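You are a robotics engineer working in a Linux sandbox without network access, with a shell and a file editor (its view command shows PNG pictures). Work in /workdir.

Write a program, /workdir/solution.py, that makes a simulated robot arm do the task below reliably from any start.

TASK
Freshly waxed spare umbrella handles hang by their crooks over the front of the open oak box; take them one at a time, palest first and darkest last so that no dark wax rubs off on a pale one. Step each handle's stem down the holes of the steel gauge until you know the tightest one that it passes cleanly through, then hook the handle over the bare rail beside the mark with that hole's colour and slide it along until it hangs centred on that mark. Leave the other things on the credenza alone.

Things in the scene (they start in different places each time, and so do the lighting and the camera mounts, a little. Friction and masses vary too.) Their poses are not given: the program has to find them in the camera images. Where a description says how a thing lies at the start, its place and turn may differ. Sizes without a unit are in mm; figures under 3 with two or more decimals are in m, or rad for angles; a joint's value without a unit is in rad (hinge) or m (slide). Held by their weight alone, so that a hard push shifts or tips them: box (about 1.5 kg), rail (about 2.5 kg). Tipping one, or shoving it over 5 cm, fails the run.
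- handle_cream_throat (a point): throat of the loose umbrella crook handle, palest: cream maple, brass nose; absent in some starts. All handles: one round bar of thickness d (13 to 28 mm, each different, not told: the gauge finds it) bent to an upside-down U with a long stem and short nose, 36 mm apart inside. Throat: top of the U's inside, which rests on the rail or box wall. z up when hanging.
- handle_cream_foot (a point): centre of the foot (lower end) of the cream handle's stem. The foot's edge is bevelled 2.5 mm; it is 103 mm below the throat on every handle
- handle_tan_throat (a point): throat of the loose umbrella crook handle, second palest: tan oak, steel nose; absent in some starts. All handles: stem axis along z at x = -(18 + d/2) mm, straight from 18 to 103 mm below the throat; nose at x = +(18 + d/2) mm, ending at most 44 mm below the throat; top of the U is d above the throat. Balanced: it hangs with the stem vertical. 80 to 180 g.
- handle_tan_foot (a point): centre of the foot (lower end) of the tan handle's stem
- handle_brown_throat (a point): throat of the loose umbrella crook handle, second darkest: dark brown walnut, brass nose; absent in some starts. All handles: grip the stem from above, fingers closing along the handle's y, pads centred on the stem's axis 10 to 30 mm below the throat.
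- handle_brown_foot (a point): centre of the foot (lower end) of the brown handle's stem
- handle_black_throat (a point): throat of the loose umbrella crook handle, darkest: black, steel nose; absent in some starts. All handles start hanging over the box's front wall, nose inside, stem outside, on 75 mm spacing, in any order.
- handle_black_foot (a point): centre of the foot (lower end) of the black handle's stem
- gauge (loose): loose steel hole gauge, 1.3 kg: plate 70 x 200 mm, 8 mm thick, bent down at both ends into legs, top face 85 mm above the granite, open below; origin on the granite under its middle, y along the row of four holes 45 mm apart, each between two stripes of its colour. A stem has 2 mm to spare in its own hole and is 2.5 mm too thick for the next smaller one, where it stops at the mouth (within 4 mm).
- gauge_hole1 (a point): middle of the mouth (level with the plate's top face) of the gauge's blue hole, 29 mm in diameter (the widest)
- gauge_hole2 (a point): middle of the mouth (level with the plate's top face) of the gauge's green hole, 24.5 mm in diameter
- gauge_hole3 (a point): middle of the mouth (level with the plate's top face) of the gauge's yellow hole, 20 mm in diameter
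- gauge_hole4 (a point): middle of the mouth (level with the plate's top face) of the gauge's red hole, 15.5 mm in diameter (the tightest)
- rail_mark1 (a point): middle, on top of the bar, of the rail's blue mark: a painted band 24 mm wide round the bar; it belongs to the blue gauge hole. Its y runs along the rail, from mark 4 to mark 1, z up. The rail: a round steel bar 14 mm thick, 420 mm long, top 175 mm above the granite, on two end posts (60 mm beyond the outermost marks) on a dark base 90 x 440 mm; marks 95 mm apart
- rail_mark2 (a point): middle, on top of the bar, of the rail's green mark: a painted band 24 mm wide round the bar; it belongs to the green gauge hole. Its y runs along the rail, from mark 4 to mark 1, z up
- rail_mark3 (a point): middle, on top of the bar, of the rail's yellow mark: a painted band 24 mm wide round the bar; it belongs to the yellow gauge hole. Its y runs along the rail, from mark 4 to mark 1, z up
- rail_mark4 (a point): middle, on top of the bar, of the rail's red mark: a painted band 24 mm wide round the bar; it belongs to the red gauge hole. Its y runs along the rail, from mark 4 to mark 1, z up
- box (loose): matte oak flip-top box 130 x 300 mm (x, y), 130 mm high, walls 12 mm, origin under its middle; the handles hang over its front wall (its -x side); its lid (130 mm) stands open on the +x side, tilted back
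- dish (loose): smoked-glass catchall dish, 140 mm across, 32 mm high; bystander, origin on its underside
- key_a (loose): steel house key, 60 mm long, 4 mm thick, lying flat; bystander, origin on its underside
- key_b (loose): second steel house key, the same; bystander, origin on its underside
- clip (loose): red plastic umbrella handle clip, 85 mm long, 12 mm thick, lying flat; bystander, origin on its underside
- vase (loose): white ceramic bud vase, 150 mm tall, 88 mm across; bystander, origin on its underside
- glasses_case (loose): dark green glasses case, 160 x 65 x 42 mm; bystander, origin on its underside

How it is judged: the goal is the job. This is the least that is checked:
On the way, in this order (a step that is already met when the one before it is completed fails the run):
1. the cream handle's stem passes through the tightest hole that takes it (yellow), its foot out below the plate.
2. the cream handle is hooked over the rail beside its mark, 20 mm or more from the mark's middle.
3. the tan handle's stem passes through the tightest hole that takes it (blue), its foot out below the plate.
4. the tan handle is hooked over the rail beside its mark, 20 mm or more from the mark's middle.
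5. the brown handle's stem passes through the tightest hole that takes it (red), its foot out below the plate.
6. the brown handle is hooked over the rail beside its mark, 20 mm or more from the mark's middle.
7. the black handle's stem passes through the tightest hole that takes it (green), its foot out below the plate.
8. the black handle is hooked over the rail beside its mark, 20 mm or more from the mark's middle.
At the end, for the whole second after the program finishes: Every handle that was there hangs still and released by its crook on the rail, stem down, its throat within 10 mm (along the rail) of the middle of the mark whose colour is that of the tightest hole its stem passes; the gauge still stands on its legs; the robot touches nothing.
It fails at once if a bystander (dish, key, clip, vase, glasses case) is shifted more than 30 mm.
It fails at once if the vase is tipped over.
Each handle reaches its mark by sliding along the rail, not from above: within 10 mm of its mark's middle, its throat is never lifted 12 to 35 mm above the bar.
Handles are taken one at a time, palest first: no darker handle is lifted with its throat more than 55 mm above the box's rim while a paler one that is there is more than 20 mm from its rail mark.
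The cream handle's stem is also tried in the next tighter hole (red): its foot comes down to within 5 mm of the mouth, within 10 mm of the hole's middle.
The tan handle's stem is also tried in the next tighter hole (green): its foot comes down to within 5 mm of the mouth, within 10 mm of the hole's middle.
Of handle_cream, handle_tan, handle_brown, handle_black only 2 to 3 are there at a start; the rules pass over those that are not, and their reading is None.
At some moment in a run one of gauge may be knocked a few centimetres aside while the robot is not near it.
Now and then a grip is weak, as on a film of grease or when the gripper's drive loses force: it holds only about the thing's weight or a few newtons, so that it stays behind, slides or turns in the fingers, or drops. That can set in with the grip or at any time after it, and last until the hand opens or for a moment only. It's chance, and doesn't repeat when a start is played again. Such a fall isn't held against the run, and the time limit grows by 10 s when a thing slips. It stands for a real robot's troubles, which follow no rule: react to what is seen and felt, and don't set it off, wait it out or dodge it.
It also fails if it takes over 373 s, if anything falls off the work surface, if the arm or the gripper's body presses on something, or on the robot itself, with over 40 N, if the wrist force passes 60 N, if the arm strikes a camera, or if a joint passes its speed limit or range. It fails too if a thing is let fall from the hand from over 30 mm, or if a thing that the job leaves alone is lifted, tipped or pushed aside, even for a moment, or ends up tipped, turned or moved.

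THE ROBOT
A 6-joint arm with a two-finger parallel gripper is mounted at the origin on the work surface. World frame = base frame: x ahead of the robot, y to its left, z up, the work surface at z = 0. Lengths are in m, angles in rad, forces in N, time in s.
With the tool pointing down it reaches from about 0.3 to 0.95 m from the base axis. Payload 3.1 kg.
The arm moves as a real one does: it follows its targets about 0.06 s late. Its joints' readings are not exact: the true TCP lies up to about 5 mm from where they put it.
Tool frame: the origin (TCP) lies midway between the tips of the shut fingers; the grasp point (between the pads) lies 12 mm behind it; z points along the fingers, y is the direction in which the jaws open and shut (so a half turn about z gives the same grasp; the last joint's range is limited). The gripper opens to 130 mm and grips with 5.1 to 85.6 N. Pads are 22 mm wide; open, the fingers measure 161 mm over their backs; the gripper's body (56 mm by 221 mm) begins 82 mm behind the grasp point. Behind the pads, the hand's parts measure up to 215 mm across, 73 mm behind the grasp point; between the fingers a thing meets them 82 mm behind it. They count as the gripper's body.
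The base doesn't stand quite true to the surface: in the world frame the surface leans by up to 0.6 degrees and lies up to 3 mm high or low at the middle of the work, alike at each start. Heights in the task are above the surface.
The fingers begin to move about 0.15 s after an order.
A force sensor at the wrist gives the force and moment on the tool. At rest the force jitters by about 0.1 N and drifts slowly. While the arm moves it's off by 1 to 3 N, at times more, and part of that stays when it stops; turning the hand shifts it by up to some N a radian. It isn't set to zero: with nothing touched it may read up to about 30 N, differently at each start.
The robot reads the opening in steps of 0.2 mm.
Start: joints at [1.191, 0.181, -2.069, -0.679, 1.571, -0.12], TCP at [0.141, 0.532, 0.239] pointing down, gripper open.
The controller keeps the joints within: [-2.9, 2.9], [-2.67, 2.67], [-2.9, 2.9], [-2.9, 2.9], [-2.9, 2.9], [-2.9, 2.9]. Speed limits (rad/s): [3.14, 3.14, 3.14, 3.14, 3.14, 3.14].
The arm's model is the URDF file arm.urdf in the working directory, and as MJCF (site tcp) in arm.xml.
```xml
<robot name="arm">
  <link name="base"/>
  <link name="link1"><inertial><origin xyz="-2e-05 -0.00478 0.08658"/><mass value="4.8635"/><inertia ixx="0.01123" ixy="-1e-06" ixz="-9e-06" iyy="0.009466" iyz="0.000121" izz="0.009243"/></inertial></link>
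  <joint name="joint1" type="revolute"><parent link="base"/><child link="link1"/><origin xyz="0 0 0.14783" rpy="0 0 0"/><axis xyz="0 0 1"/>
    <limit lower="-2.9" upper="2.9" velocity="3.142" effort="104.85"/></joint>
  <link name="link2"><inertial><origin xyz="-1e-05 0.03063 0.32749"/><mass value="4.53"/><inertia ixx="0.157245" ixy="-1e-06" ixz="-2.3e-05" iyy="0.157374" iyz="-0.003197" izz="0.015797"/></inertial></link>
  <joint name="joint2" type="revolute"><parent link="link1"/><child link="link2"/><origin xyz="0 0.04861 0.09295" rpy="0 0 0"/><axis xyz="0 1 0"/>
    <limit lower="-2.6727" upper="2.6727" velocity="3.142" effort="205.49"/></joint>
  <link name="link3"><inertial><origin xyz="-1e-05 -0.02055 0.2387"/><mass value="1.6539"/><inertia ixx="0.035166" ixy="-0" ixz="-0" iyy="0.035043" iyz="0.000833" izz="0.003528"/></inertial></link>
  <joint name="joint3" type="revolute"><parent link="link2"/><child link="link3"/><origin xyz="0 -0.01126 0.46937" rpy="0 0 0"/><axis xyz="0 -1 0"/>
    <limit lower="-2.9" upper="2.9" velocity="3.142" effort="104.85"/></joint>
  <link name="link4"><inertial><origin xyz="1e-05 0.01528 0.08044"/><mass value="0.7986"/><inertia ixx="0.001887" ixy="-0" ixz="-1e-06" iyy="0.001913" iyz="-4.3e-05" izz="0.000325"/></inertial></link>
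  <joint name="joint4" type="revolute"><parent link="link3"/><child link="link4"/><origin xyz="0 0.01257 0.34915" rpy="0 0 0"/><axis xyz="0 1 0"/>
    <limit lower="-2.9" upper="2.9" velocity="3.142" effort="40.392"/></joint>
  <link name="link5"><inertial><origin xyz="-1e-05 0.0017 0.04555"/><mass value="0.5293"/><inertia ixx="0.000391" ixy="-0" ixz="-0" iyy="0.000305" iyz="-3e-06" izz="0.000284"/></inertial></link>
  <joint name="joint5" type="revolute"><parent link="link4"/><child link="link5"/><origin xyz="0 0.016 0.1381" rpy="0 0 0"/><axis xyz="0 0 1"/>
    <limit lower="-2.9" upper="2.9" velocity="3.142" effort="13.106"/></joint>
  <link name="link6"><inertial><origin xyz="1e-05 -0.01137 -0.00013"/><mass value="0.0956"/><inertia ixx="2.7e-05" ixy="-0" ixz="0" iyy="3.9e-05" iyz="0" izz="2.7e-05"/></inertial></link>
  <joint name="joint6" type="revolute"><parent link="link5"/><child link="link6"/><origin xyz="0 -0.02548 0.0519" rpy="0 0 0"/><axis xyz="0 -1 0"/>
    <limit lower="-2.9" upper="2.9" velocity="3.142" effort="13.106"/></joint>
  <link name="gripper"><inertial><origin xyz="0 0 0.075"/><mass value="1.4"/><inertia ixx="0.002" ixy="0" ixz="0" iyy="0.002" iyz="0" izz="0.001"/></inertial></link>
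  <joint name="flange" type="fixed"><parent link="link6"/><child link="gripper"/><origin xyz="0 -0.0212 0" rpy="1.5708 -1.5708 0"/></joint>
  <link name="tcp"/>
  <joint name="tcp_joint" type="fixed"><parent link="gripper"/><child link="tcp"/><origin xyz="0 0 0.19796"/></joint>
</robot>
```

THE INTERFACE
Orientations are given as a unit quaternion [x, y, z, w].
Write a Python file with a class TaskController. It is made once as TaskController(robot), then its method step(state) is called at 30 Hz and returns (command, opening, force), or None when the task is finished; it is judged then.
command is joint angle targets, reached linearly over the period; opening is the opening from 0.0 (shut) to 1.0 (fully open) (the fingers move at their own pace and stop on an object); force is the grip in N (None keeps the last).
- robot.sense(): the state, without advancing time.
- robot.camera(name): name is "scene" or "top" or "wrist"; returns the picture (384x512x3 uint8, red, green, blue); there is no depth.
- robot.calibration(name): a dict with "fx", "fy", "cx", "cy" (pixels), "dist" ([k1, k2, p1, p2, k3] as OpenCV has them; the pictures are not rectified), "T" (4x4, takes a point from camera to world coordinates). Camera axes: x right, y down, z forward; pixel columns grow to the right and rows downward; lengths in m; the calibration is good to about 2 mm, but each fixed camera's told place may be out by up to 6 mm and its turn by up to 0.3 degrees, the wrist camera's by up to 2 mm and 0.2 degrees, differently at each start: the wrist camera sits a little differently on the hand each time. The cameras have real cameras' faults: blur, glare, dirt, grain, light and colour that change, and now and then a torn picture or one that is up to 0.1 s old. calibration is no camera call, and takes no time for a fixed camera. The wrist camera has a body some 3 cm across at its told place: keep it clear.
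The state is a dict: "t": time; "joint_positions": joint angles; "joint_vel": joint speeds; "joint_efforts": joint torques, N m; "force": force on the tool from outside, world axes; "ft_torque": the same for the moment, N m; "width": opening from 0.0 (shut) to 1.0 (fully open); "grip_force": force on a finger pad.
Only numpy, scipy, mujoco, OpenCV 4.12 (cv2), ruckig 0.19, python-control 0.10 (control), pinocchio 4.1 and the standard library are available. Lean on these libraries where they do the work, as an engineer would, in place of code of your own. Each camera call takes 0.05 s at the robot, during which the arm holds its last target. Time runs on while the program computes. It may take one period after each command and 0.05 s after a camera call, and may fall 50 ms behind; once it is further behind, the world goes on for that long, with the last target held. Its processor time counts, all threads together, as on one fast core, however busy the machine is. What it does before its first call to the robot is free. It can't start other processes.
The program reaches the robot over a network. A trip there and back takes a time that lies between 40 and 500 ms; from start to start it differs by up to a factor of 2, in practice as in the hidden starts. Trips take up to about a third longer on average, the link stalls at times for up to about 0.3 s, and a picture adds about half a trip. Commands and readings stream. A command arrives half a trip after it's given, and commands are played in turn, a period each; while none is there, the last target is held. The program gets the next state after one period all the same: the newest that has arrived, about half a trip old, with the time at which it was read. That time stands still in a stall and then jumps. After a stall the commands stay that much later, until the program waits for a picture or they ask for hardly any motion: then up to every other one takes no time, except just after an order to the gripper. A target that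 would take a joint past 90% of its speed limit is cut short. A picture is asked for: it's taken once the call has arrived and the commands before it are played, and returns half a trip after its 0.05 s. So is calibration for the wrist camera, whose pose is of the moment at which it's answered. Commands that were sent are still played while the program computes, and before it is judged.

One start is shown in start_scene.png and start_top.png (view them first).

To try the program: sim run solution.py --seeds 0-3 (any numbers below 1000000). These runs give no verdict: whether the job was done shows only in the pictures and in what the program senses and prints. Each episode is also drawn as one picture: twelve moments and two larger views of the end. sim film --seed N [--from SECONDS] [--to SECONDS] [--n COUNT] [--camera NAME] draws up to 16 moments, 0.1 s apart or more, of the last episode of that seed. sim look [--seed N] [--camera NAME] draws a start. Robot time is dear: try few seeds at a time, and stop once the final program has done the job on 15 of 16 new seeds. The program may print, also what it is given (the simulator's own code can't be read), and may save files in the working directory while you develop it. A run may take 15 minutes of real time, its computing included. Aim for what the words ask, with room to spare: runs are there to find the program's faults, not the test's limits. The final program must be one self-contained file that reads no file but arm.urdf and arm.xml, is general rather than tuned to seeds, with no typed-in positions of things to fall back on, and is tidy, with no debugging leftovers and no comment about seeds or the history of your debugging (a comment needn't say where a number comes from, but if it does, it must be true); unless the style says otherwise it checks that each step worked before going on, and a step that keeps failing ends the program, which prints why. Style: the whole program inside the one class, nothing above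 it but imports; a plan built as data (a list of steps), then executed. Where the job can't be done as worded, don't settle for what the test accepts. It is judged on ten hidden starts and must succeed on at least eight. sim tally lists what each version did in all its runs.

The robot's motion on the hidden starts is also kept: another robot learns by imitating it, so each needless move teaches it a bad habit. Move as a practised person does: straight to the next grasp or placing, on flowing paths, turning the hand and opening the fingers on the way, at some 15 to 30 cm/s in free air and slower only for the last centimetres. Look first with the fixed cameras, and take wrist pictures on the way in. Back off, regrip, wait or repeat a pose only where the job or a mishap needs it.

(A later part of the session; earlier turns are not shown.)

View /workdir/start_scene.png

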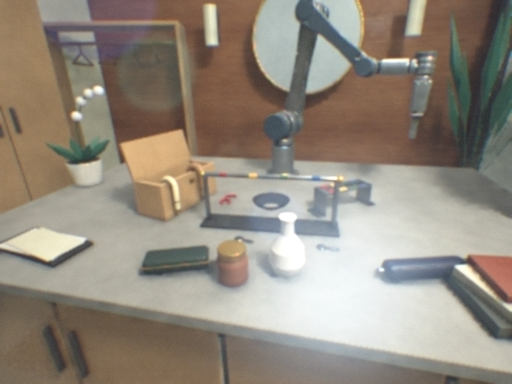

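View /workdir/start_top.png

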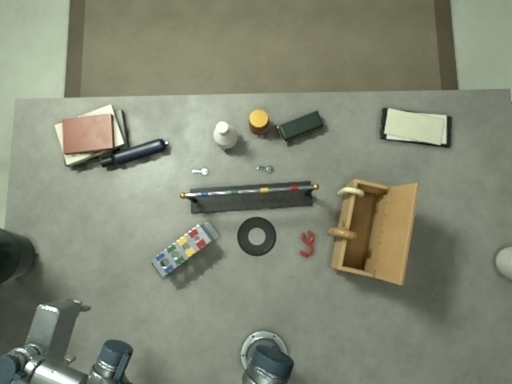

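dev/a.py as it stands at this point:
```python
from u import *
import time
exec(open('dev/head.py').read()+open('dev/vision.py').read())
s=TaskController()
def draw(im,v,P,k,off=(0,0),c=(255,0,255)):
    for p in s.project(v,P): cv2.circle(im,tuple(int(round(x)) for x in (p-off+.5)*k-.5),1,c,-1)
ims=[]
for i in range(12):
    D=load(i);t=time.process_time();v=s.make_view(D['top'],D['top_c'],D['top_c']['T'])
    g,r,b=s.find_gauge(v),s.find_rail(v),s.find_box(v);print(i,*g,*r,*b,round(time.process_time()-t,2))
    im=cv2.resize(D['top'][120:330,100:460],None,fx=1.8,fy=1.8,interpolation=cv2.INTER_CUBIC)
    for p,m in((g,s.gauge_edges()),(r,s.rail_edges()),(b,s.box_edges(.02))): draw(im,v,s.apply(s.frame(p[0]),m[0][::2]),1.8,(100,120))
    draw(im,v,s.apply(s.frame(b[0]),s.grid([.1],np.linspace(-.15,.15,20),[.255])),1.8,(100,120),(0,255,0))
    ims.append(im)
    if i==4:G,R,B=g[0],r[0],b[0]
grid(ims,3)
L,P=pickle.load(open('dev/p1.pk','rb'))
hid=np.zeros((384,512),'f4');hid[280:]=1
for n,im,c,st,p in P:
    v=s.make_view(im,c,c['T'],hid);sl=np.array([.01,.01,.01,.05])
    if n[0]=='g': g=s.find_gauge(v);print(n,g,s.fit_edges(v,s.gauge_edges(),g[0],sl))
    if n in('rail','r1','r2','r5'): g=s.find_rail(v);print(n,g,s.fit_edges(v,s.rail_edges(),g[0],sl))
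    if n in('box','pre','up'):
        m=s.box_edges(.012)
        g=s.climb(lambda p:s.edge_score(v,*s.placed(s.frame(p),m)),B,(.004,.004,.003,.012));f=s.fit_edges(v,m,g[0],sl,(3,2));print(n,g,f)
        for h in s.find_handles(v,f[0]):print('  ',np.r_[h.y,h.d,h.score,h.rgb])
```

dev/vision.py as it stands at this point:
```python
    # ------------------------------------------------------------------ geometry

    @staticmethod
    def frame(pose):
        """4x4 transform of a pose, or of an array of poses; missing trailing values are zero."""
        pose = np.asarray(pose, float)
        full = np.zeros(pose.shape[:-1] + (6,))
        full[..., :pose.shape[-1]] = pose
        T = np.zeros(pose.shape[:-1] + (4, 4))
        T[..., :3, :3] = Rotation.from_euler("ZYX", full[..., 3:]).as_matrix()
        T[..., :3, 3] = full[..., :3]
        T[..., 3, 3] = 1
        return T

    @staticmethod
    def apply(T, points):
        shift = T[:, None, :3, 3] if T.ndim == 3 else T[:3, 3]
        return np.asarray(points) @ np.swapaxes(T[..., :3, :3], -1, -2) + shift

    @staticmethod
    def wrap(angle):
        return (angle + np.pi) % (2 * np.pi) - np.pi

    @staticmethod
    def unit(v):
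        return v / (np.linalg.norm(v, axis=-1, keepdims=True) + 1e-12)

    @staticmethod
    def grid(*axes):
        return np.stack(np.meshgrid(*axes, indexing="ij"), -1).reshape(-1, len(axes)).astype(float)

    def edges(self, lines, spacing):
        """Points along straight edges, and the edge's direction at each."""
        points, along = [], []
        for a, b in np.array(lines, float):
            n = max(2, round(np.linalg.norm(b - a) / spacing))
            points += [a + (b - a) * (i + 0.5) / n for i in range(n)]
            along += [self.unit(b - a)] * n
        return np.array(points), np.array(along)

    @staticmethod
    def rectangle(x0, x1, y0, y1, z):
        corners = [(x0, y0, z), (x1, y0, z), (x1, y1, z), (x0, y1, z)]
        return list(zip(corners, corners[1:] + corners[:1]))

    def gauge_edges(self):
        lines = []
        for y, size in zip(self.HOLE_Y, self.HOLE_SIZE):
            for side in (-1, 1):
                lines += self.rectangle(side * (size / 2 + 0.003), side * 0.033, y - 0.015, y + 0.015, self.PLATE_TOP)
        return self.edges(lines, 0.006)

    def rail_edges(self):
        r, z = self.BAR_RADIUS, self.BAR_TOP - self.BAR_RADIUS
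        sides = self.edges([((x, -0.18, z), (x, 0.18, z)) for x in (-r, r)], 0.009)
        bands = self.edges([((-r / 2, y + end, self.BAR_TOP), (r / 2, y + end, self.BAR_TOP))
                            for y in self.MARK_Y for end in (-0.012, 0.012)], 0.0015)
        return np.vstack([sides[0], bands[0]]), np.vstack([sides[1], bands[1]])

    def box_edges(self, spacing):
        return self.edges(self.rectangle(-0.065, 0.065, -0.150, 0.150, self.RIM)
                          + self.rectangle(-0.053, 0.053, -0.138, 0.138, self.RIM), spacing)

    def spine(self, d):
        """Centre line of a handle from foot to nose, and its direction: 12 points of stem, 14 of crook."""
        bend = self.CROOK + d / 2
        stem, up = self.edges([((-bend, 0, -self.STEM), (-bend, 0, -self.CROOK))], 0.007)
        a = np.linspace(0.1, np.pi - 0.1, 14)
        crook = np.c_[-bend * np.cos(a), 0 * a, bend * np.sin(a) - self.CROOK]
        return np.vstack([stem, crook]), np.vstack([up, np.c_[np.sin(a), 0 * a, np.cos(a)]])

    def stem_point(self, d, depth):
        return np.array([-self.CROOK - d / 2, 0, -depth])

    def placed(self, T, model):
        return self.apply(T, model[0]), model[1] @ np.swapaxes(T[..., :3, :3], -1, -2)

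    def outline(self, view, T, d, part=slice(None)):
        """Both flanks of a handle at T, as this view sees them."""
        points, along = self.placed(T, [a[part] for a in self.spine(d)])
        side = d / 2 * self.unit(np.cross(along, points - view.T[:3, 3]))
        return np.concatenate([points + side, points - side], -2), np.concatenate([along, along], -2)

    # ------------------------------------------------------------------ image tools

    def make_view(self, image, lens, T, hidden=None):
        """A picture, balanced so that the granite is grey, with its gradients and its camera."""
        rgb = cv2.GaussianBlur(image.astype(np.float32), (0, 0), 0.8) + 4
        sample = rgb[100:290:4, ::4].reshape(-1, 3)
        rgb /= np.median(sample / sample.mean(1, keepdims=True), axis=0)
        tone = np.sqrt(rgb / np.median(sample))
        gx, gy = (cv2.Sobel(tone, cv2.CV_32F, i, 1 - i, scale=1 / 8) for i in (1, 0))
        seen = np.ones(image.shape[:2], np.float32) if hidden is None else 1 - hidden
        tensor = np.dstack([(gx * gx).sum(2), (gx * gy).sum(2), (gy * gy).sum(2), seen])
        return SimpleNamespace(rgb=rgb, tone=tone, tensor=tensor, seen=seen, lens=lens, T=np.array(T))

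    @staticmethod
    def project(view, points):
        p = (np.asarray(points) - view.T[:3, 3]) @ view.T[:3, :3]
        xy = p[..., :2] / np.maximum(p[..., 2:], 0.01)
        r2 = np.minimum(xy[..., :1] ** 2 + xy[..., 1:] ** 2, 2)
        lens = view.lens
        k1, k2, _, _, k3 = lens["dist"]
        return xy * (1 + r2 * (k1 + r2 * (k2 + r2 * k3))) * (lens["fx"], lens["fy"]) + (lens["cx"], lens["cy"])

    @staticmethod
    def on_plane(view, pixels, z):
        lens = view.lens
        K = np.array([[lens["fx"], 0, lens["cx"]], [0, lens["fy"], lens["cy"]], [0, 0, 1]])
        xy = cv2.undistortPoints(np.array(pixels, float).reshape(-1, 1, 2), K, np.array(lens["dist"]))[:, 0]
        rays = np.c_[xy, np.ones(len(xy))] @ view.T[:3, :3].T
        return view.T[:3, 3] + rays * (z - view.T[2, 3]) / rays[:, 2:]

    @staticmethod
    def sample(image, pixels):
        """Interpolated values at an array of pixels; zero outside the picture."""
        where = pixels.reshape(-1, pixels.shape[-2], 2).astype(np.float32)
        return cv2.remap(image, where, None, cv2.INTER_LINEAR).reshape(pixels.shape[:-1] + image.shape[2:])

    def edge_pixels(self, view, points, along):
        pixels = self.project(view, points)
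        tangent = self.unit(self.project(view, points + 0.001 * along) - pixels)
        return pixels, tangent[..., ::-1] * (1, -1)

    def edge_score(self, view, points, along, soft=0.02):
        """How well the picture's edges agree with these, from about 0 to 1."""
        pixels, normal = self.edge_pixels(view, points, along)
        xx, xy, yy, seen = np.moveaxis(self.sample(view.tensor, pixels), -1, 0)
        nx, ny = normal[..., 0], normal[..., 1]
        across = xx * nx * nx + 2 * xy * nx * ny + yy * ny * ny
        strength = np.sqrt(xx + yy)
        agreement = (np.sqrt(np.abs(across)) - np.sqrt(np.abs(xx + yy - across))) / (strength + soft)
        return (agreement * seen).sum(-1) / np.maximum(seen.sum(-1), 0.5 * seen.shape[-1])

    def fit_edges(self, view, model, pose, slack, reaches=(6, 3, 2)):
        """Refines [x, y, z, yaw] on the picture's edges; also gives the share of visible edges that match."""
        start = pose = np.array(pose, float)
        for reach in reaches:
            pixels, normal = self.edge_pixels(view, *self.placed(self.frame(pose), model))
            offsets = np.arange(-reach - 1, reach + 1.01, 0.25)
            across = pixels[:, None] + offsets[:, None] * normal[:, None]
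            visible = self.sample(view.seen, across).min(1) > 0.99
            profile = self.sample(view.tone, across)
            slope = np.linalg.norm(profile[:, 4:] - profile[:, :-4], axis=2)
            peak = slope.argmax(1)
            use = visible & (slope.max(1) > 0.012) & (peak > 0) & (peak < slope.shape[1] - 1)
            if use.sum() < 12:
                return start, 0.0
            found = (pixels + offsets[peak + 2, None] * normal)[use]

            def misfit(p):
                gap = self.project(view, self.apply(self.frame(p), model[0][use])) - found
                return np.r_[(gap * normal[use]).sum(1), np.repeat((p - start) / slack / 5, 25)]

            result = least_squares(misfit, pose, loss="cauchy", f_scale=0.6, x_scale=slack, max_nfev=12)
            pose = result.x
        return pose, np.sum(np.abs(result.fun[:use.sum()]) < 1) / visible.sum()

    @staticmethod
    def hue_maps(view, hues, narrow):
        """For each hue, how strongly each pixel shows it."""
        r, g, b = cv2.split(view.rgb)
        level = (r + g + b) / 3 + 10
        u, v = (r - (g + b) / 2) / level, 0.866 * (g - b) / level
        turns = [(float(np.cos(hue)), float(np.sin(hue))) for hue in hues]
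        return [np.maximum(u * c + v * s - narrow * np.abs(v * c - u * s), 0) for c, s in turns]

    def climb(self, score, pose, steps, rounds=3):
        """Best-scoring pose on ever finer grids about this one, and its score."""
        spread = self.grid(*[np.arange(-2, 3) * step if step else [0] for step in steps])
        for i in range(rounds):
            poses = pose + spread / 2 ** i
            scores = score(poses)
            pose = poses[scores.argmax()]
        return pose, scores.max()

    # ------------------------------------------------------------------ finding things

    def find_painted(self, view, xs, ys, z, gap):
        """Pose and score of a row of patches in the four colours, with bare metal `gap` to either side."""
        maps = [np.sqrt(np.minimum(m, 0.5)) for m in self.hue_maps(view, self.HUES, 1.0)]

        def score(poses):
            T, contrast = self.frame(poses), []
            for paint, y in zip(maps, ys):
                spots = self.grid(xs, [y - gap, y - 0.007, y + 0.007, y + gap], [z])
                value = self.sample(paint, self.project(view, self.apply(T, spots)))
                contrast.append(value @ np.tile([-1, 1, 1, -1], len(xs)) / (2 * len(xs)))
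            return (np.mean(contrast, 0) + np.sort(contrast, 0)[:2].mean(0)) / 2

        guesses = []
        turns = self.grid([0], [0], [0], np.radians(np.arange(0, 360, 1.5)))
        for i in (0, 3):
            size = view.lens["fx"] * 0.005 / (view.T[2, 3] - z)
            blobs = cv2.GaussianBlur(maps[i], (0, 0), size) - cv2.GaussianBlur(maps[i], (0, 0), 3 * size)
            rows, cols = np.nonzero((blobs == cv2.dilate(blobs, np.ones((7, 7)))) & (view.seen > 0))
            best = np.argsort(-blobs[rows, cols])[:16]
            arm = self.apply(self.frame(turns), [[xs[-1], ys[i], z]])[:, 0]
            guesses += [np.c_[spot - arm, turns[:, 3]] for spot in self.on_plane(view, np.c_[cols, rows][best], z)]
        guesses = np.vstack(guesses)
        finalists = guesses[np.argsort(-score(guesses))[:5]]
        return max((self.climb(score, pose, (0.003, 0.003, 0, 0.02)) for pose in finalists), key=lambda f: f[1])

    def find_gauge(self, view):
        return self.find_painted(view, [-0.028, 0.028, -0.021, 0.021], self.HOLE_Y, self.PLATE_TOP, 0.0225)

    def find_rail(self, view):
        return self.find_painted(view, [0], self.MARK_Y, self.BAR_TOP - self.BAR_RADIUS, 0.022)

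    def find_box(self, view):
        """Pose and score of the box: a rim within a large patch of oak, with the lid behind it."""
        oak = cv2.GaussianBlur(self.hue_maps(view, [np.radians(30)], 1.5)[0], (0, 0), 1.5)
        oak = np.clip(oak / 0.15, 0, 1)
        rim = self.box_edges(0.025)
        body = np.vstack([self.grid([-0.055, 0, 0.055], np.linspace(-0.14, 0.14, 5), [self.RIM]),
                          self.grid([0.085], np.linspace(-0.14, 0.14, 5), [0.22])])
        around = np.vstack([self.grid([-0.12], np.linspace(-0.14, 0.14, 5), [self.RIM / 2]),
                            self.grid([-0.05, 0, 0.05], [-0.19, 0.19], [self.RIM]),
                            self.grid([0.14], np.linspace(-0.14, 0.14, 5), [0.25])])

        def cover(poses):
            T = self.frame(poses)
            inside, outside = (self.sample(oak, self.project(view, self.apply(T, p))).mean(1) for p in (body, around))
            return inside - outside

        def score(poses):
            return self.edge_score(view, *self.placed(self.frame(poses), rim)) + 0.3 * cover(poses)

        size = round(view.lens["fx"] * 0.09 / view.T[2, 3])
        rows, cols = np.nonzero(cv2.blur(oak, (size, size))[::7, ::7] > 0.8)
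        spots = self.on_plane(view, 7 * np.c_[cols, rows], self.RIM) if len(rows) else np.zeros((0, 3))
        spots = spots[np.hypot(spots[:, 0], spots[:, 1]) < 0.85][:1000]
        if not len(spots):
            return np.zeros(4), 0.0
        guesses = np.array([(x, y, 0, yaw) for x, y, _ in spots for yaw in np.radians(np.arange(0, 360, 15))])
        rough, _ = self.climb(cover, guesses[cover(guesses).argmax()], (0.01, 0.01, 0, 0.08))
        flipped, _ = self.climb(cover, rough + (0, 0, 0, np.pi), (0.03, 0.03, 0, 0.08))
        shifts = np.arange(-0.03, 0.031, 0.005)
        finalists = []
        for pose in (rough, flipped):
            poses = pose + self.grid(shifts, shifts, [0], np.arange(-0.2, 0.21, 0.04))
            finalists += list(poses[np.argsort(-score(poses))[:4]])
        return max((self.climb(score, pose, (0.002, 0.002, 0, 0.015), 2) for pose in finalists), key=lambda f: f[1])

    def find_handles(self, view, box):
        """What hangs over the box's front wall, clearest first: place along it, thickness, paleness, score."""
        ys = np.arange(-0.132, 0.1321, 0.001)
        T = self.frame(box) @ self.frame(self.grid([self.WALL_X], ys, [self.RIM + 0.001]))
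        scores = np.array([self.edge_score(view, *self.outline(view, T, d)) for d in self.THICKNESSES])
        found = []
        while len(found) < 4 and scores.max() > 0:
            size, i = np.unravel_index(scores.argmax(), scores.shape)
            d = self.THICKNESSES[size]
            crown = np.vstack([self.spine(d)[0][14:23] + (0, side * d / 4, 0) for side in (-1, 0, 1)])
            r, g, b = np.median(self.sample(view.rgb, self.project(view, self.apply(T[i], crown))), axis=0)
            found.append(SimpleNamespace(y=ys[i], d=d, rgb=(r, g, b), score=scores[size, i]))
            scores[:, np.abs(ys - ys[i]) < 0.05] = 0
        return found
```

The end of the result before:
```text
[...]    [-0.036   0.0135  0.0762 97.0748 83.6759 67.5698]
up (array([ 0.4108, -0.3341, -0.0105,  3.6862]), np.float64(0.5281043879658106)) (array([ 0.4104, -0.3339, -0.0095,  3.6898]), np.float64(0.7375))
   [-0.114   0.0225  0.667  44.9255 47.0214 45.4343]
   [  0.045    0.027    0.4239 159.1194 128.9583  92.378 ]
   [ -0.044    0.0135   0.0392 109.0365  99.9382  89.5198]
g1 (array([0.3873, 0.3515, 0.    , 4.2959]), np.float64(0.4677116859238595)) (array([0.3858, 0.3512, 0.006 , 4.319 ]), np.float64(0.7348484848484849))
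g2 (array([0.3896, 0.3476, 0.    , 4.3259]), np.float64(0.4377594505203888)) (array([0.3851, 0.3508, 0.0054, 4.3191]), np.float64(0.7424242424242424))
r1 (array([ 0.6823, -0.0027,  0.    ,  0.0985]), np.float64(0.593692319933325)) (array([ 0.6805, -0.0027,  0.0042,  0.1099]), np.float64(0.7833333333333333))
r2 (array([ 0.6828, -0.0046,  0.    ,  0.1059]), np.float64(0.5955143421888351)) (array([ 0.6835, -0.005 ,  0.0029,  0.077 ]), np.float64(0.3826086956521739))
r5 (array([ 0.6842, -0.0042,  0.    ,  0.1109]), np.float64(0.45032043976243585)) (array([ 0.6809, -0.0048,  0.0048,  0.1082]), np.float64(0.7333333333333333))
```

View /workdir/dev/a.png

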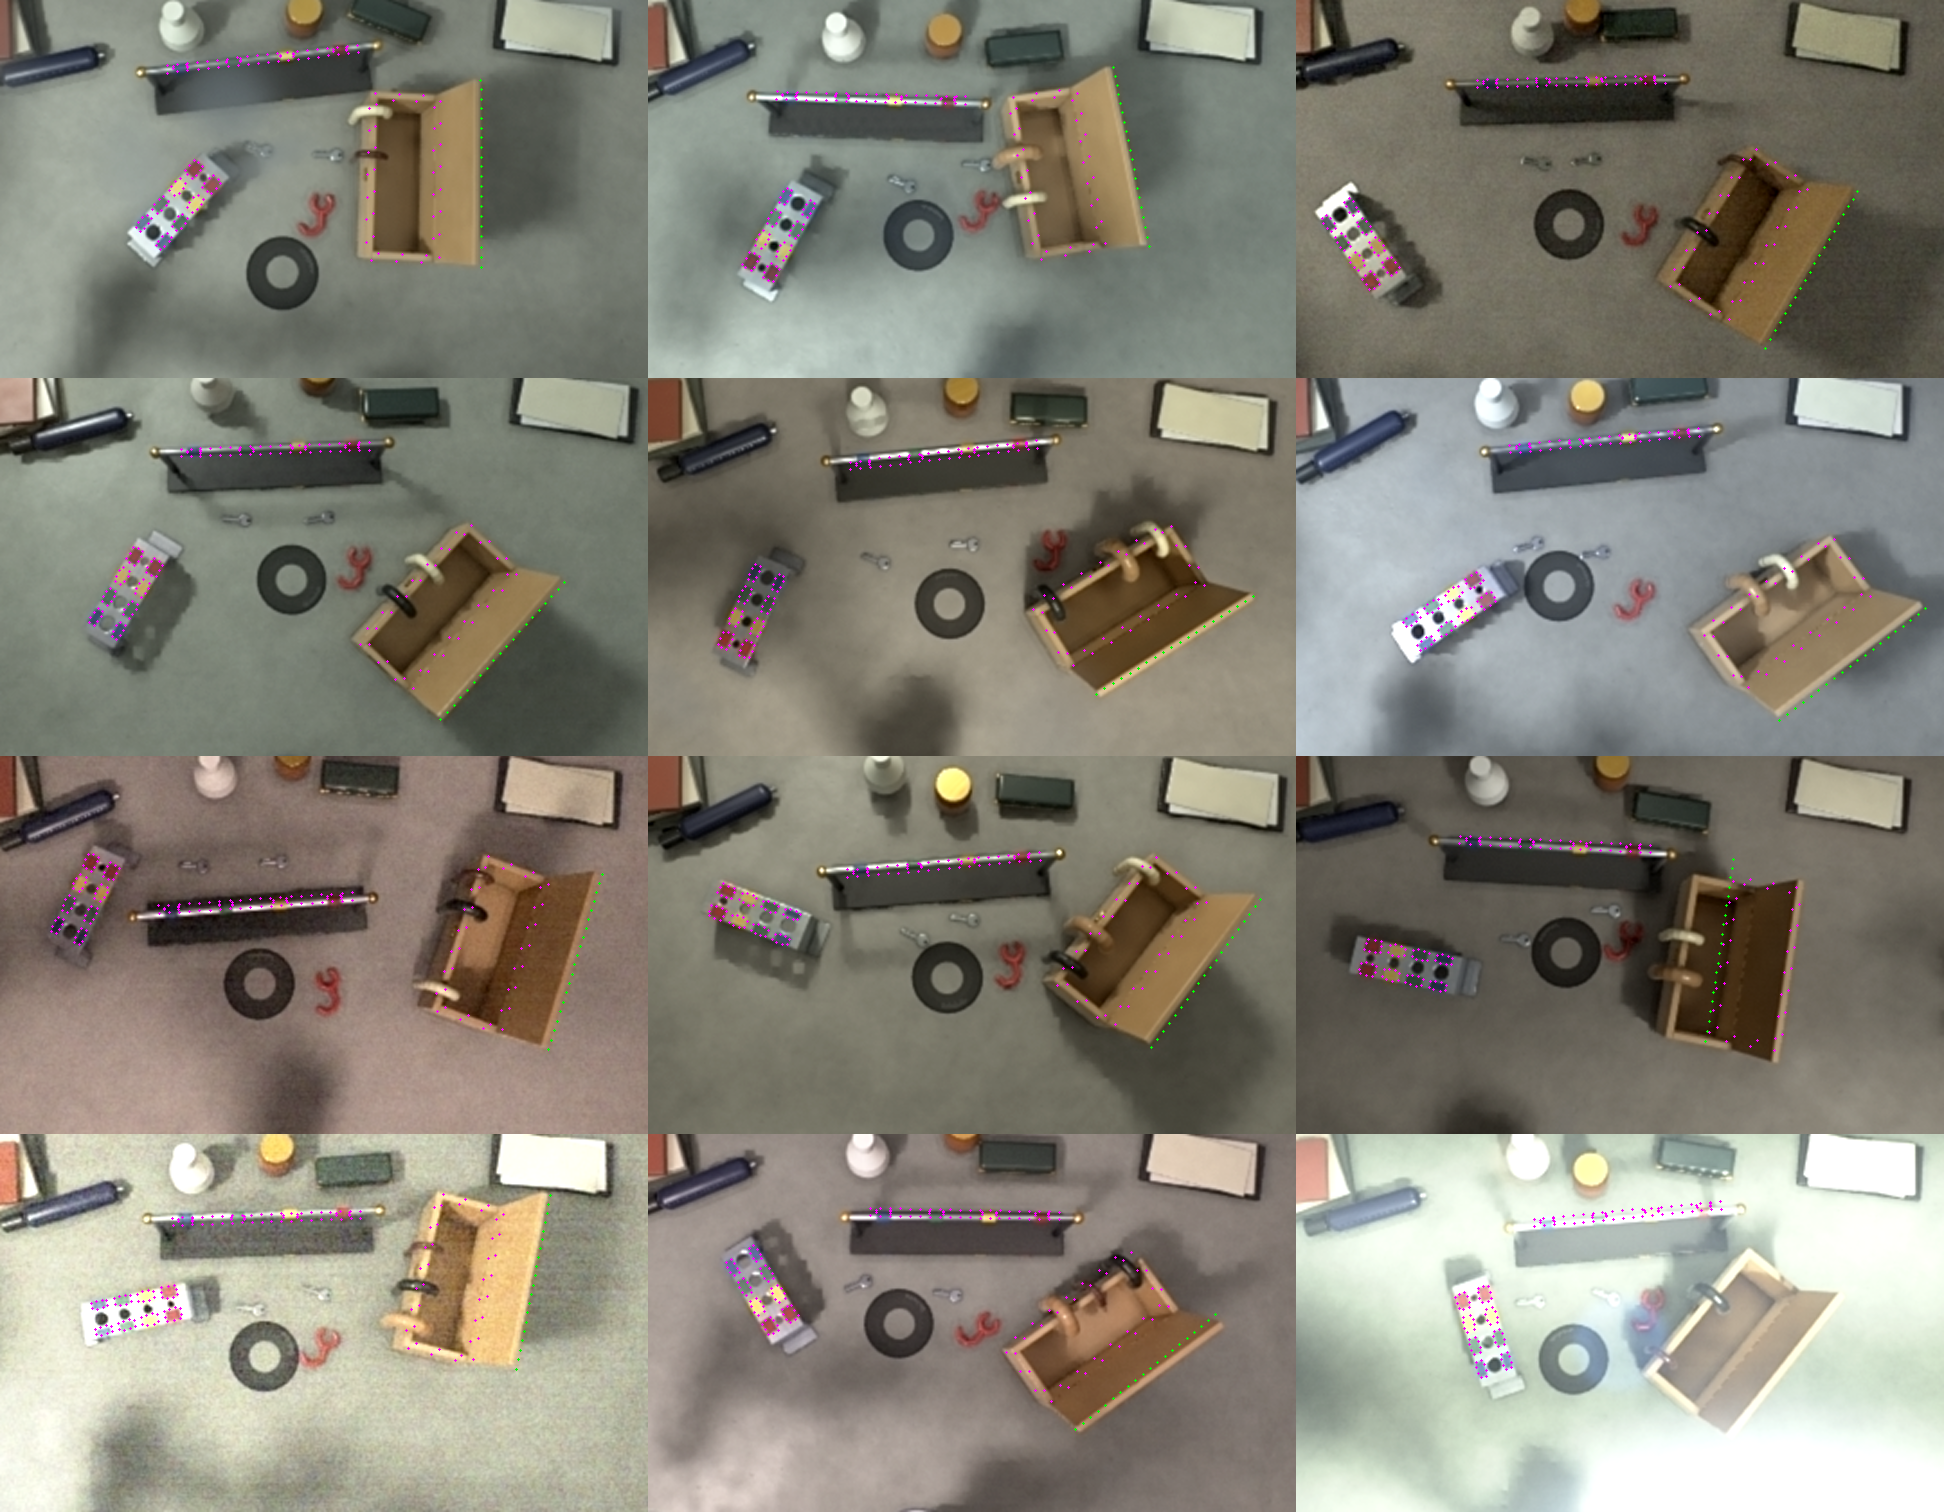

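```bash
cd /workdir; python - <<'E'
s=open('dev/vision.py').read()
s=s.replace('''(0, 0), 0.8) + 4
''','''(0, 0), 0.8)
        rgb += 4 - 0.75 * np.percentile(rgb[::2, ::2].min(2), 0.2)
        rgb = np.maximum(rgb, 1).astype(np.float32)
''').replace("A picture, balanced so that","A picture, cleared of haze and balanced so that").replace(", with its gradients and its camera.",", with its gradients.")
a=s.index('    def find_box');b=s.index('    def find_handles')
s=s[:a]+'''    def find_box(self, top, side):
        """Pose and score of the box: a rim and a lid within a large patch of oak."""
        oak = cv2.GaussianBlur(self.hue_maps(top, [np.radians(28)], 1.0)[0], (0, 0), 1.5)
        size = round(top.lens["fx"] * 0.12 / top.T[2, 3])
        pixels = self.grid(np.arange(0, oak.shape[1], 6), np.arange(0, oak.shape[0], 6))
        spots = self.on_plane(top, pixels, self.RIM)
        reachable = (np.hypot(spots[:, 0], spots[:, 1]) < 0.85) & (spots[:, 0] > 0)
        amount = self.sample(cv2.blur(oak, (size, size)), pixels) * reachable
        oak = np.minimum(oak / (0.5 * float(amount.max()) + 1e-6), 1)
        lid = [(0.065, -0.15, 0.135), (0.098, -0.15, 0.255), (0.098, 0.15, 0.255), (0.065, 0.15, 0.135)]
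        model = [np.vstack(pair) for pair in zip(self.box_edges(0.03), self.edges(list(zip(lid, lid[1:])), 0.025))]
        row = np.linspace(-0.14, 0.14, 5)
        body = np.vstack([self.grid([-0.055, 0, 0.055], row, [self.RIM]), self.grid([0.085], row, [0.22])])
        around = np.vstack([self.grid([-0.12], row, [self.RIM / 2]), self.grid([0.13], row, [0.25]),
                            self.grid([-0.05, 0, 0.05], [-0.19, 0.19], [self.RIM])])

        def cover(poses):
            T = self.frame(poses)
            inside, outside = (self.sample(oak, self.project(top, self.apply(T, p))).mean(1) for p in (body, around))
            return inside - outside

        def score(poses, view=top):
            return self.edge_score(view, *self.placed(self.frame(poses), model))

        guesses = np.array([(x, y, 0, yaw) for x, y, _ in spots[np.argsort(-amount)[:80]]
                            for yaw in np.radians(np.arange(0, 360, 15))])
        rough, _ = self.climb(cover, guesses[cover(guesses).argmax()], (0.01, 0.01, 0, 0.08))
        flipped, _ = self.climb(cover, rough + (0, 0, 0, np.pi), (0.03, 0.03, 0, 0.08))
        shifts = np.arange(-0.03, 0.031, 0.005)
        finalists = []
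        for guess in (rough, flipped):
            poses = guess + self.grid(shifts, shifts, [0], np.arange(-0.2, 0.21, 0.04))
            for pose in poses[np.argsort(-score(poses))[:4]]:
                pose, from_top = self.climb(score, pose, (0.002, 0.002, 0, 0.015), 2)
                _, from_side = self.climb(lambda p: score(p, side), pose, (0.004, 0.004, 0.004, 0), 1)
                finalists.append((pose, (from_top + from_side + cover(pose[None])[0]) / 3))
        return max(finalists, key=lambda f: f[1])

'''+s[b:]
open('dev/vision.py','w').write(s)
s=open('dev/a.py').read()
s=s.replace("s.find_box(v)","s.find_box(v,s.make_view(D['scene'],D['scene_c'],D['scene_c']['T']))").replace("grid(ims,3)","ims=[]")
s+='''        im=cv2.resize(im[130:300,:440],None,fx=4,fy=4,interpolation=cv2.INTER_CUBIC);draw(im,v,s.apply(s.frame(f[0]),s.box_edges(.003)[0]),4,(0,130));ims.append(im)
        for h in s.find_handles(v,f[0]): draw(im,v,s.outline(v,s.frame(f[0])@s.frame([s.WALL_X,h.y,.131]),h.d)[0],4,(0,130),(0,255,0))
grid(ims,1)
'''
open('dev/a.py','w').write(s)
E
OMP_NUM_THREADS=1 python dev/a.py | cut -c1-200
```

View /workdir/dev/a.png

```text
0 [ 0.4421  0.1874 -0.      0.8404] 0.2769973181748355 [ 0.6931  0.0332 -0.      0.0859] 0.28469705570023507 [ 0.4932 -0.2203  0.      4.6399] 0.6357245825789486 0.64
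1 [ 0.3825  0.2946 -0.      4.2062] 0.34187185904556827 [ 0.6225  0.118  -0.      6.2358] 0.36817128607071936 [ 0.4902 -0.2196  0.      4.8292] 0.648025952611132 0.67
2 [ 0.3601  0.3995 -0.      5.3742] 0.2895732067318022 [ 0.658   0.0141 -0.      0.0412] 0.3915704214014113 [ 0.391  -0.2992  0.      4.1313] 0.6315372985819547 0.9
3 [ 0.3921  0.3135 -0.      1.0648] 0.32556754003235255 [ 0.6543  0.0405 -0.      0.0512] 0.3813454629853368 [ 0.3823 -0.2654  0.      3.9945] 0.6544965877414063 0.82
4 [ 0.382   0.353  -0.      4.3373] 0.36005485851637786 [ 0.6655 -0.0019 -0.      0.1247] 0.3944627037271857 [ 0.4219 -0.3248  0.      3.7002] 0.6239728140932281 0.79
5 [ 0.3808  0.2381 -0.      0.5736] 0.3392036855511833 [ 0.6789 -0.0466 -0.      0.0797] 0.3866664385423064 [ 0.3724 -0.3747  0.      3.7402] 0.640057397660648 0.77
6 [ 0.556   0.3698 -0.      1.1546] 0.3056598927341838 [ 0.5397  0.0452 -0.      0.0785] 0.42780626146122813 [ 0.4758 -0.3849  0.      4.3813] 0.6391013907653345 0.7
7 [ 0.5163  0.3527 -0.      2.8001] 0.30807788646779954 [0.6026 0.0016 0.     0.1247] 0.4016748634749092 [ 0.4872 -0.3457  0.      4.0645] 0.640059386501004 0.78
8 [ 0.4183  0.3038 -0.      2.9645] 0.31131612474564463 [ 0.6394  0.034  -0.     -0.0238] 0.35046313583734445 [ 0.4419 -0.2637  0.      4.5281] 0.6165405123453603 0.98
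9 [ 0.5073  0.2831 -0.      0.1794] 0.24434121836020495 [ 0.6579  0.0317 -0.      0.03  ] 0.4120216245210031 [ 0.5502 -0.3145  0.      4.4331] 0.6329419334805464 0.87
10 [ 0.4985  0.3147 -0.      5.3119] 0.26350211069802754 [ 0.6398 -0.0619 -0.      6.287 ] 0.3939779231150169 [ 0.4437 -0.3059  0.      3.7702] 0.6110161749957981 0.74
11 [ 0.4478  0.1984 -0.      1.8826] 0.37017529467630084 [ 0.6526 -0.0704 -0.      0.0959] 0.15157287009060383 [ 0.4463 -0.2431  0.      3.9995] 0.6268174292908016 0.54
gauge (array([0.3889, 0.3497, 0.    , 4.3012]), np.float64(0.5089759360998869)) (array([0.3855, 0.3516, 0.0061, 4.3207]), np.float64(0.7727272727272727))
rail (array([ 0.6827, -0.0046,  0.    ,  0.0909]), np.float64(0.6424949867650867)) (array([ 0.6803, -0.0041,  0.0043,  0.1094]), np.float64(0.7416666666666667))
box (array([ 0.4119, -0.3278,  0.0015,  3.6882]), np.float64(0.4324717214626591)) (array([ 0.4111, -0.3288,  0.0019,  3.691 ]), np.float64(0.6904761904761905))
   [  0.13     0.018    0.6171 218.9179 235.3305 216.8854]
   [-0.102   0.021   0.5741 41.2167 38.6667 35.5248]
   [  0.053    0.027    0.5679 172.0728 141.8076 102.789 ]
pre (array([ 0.4149, -0.3328,  0.0045,  3.6912]), np.float64(0.3576009725095009)) (array([ 0.4177, -0.3336,  0.009 ,  3.6893]), np.float64(0.725))
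   [  0.122    0.018    0.711  197.1633 206.8377 182.5528]
   [ 0.047   0.027   0.5104 85.3467 84.2936 82.45  ]
   [-0.101   0.0225  0.4618  0.      0.      0.    ]
   [-0.029   0.0135  0.083  93.044  82.3303 68.7344]
up (array([ 0.4129, -0.3308,  0.0038,  3.6852]), np.float64(0.44409089792587253)) (array([ 0.4131, -0.3307,  0.0053,  3.6899]), np.float64(0.6))
   [-0.103   0.021   0.6866 38.9321 40.675  38.745 ]
   [  0.05     0.027    0.5202 148.4013 121.9941  87.0761]
   [ -0.005    0.027    0.0341 101.8954  87.0415  70.6061]
g1 (array([0.3879, 0.3515, 0.    , 4.2997]), np.float64(0.4884565332904458)) (array([0.3858, 0.3512, 0.006 , 4.3187]), np.float64(0.7424242424242424))
g2 (array([0.3898, 0.3481, 0.    , 4.3335]), np.float64(0.4667848769313423)) (array([0.3851, 0.3508, 0.0054, 4.319 ]), np.float64(0.7272727272727273))
r1 (array([ 0.6818, -0.0031,  0.    ,  0.0935]), np.float64(0.6616355740115978)) (array([ 0.6804, -0.0027,  0.0041,  0.1109]), np.float64(0.775))
r2 (array([ 0.682 , -0.0052,  0.    ,  0.1009]), np.float64(0.6305449103601859)) (array([ 0.6799, -0.0051,  0.0036,  0.1084]), np.float64(0.6869565217391305))
r5 (array([ 0.681 , -0.0062,  0.    ,  0.0897]), np.float64(0.4503022551070899)) (array([ 0.6809, -0.0048,  0.0049,  0.1083]), np.float64(0.7333333333333333))
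```

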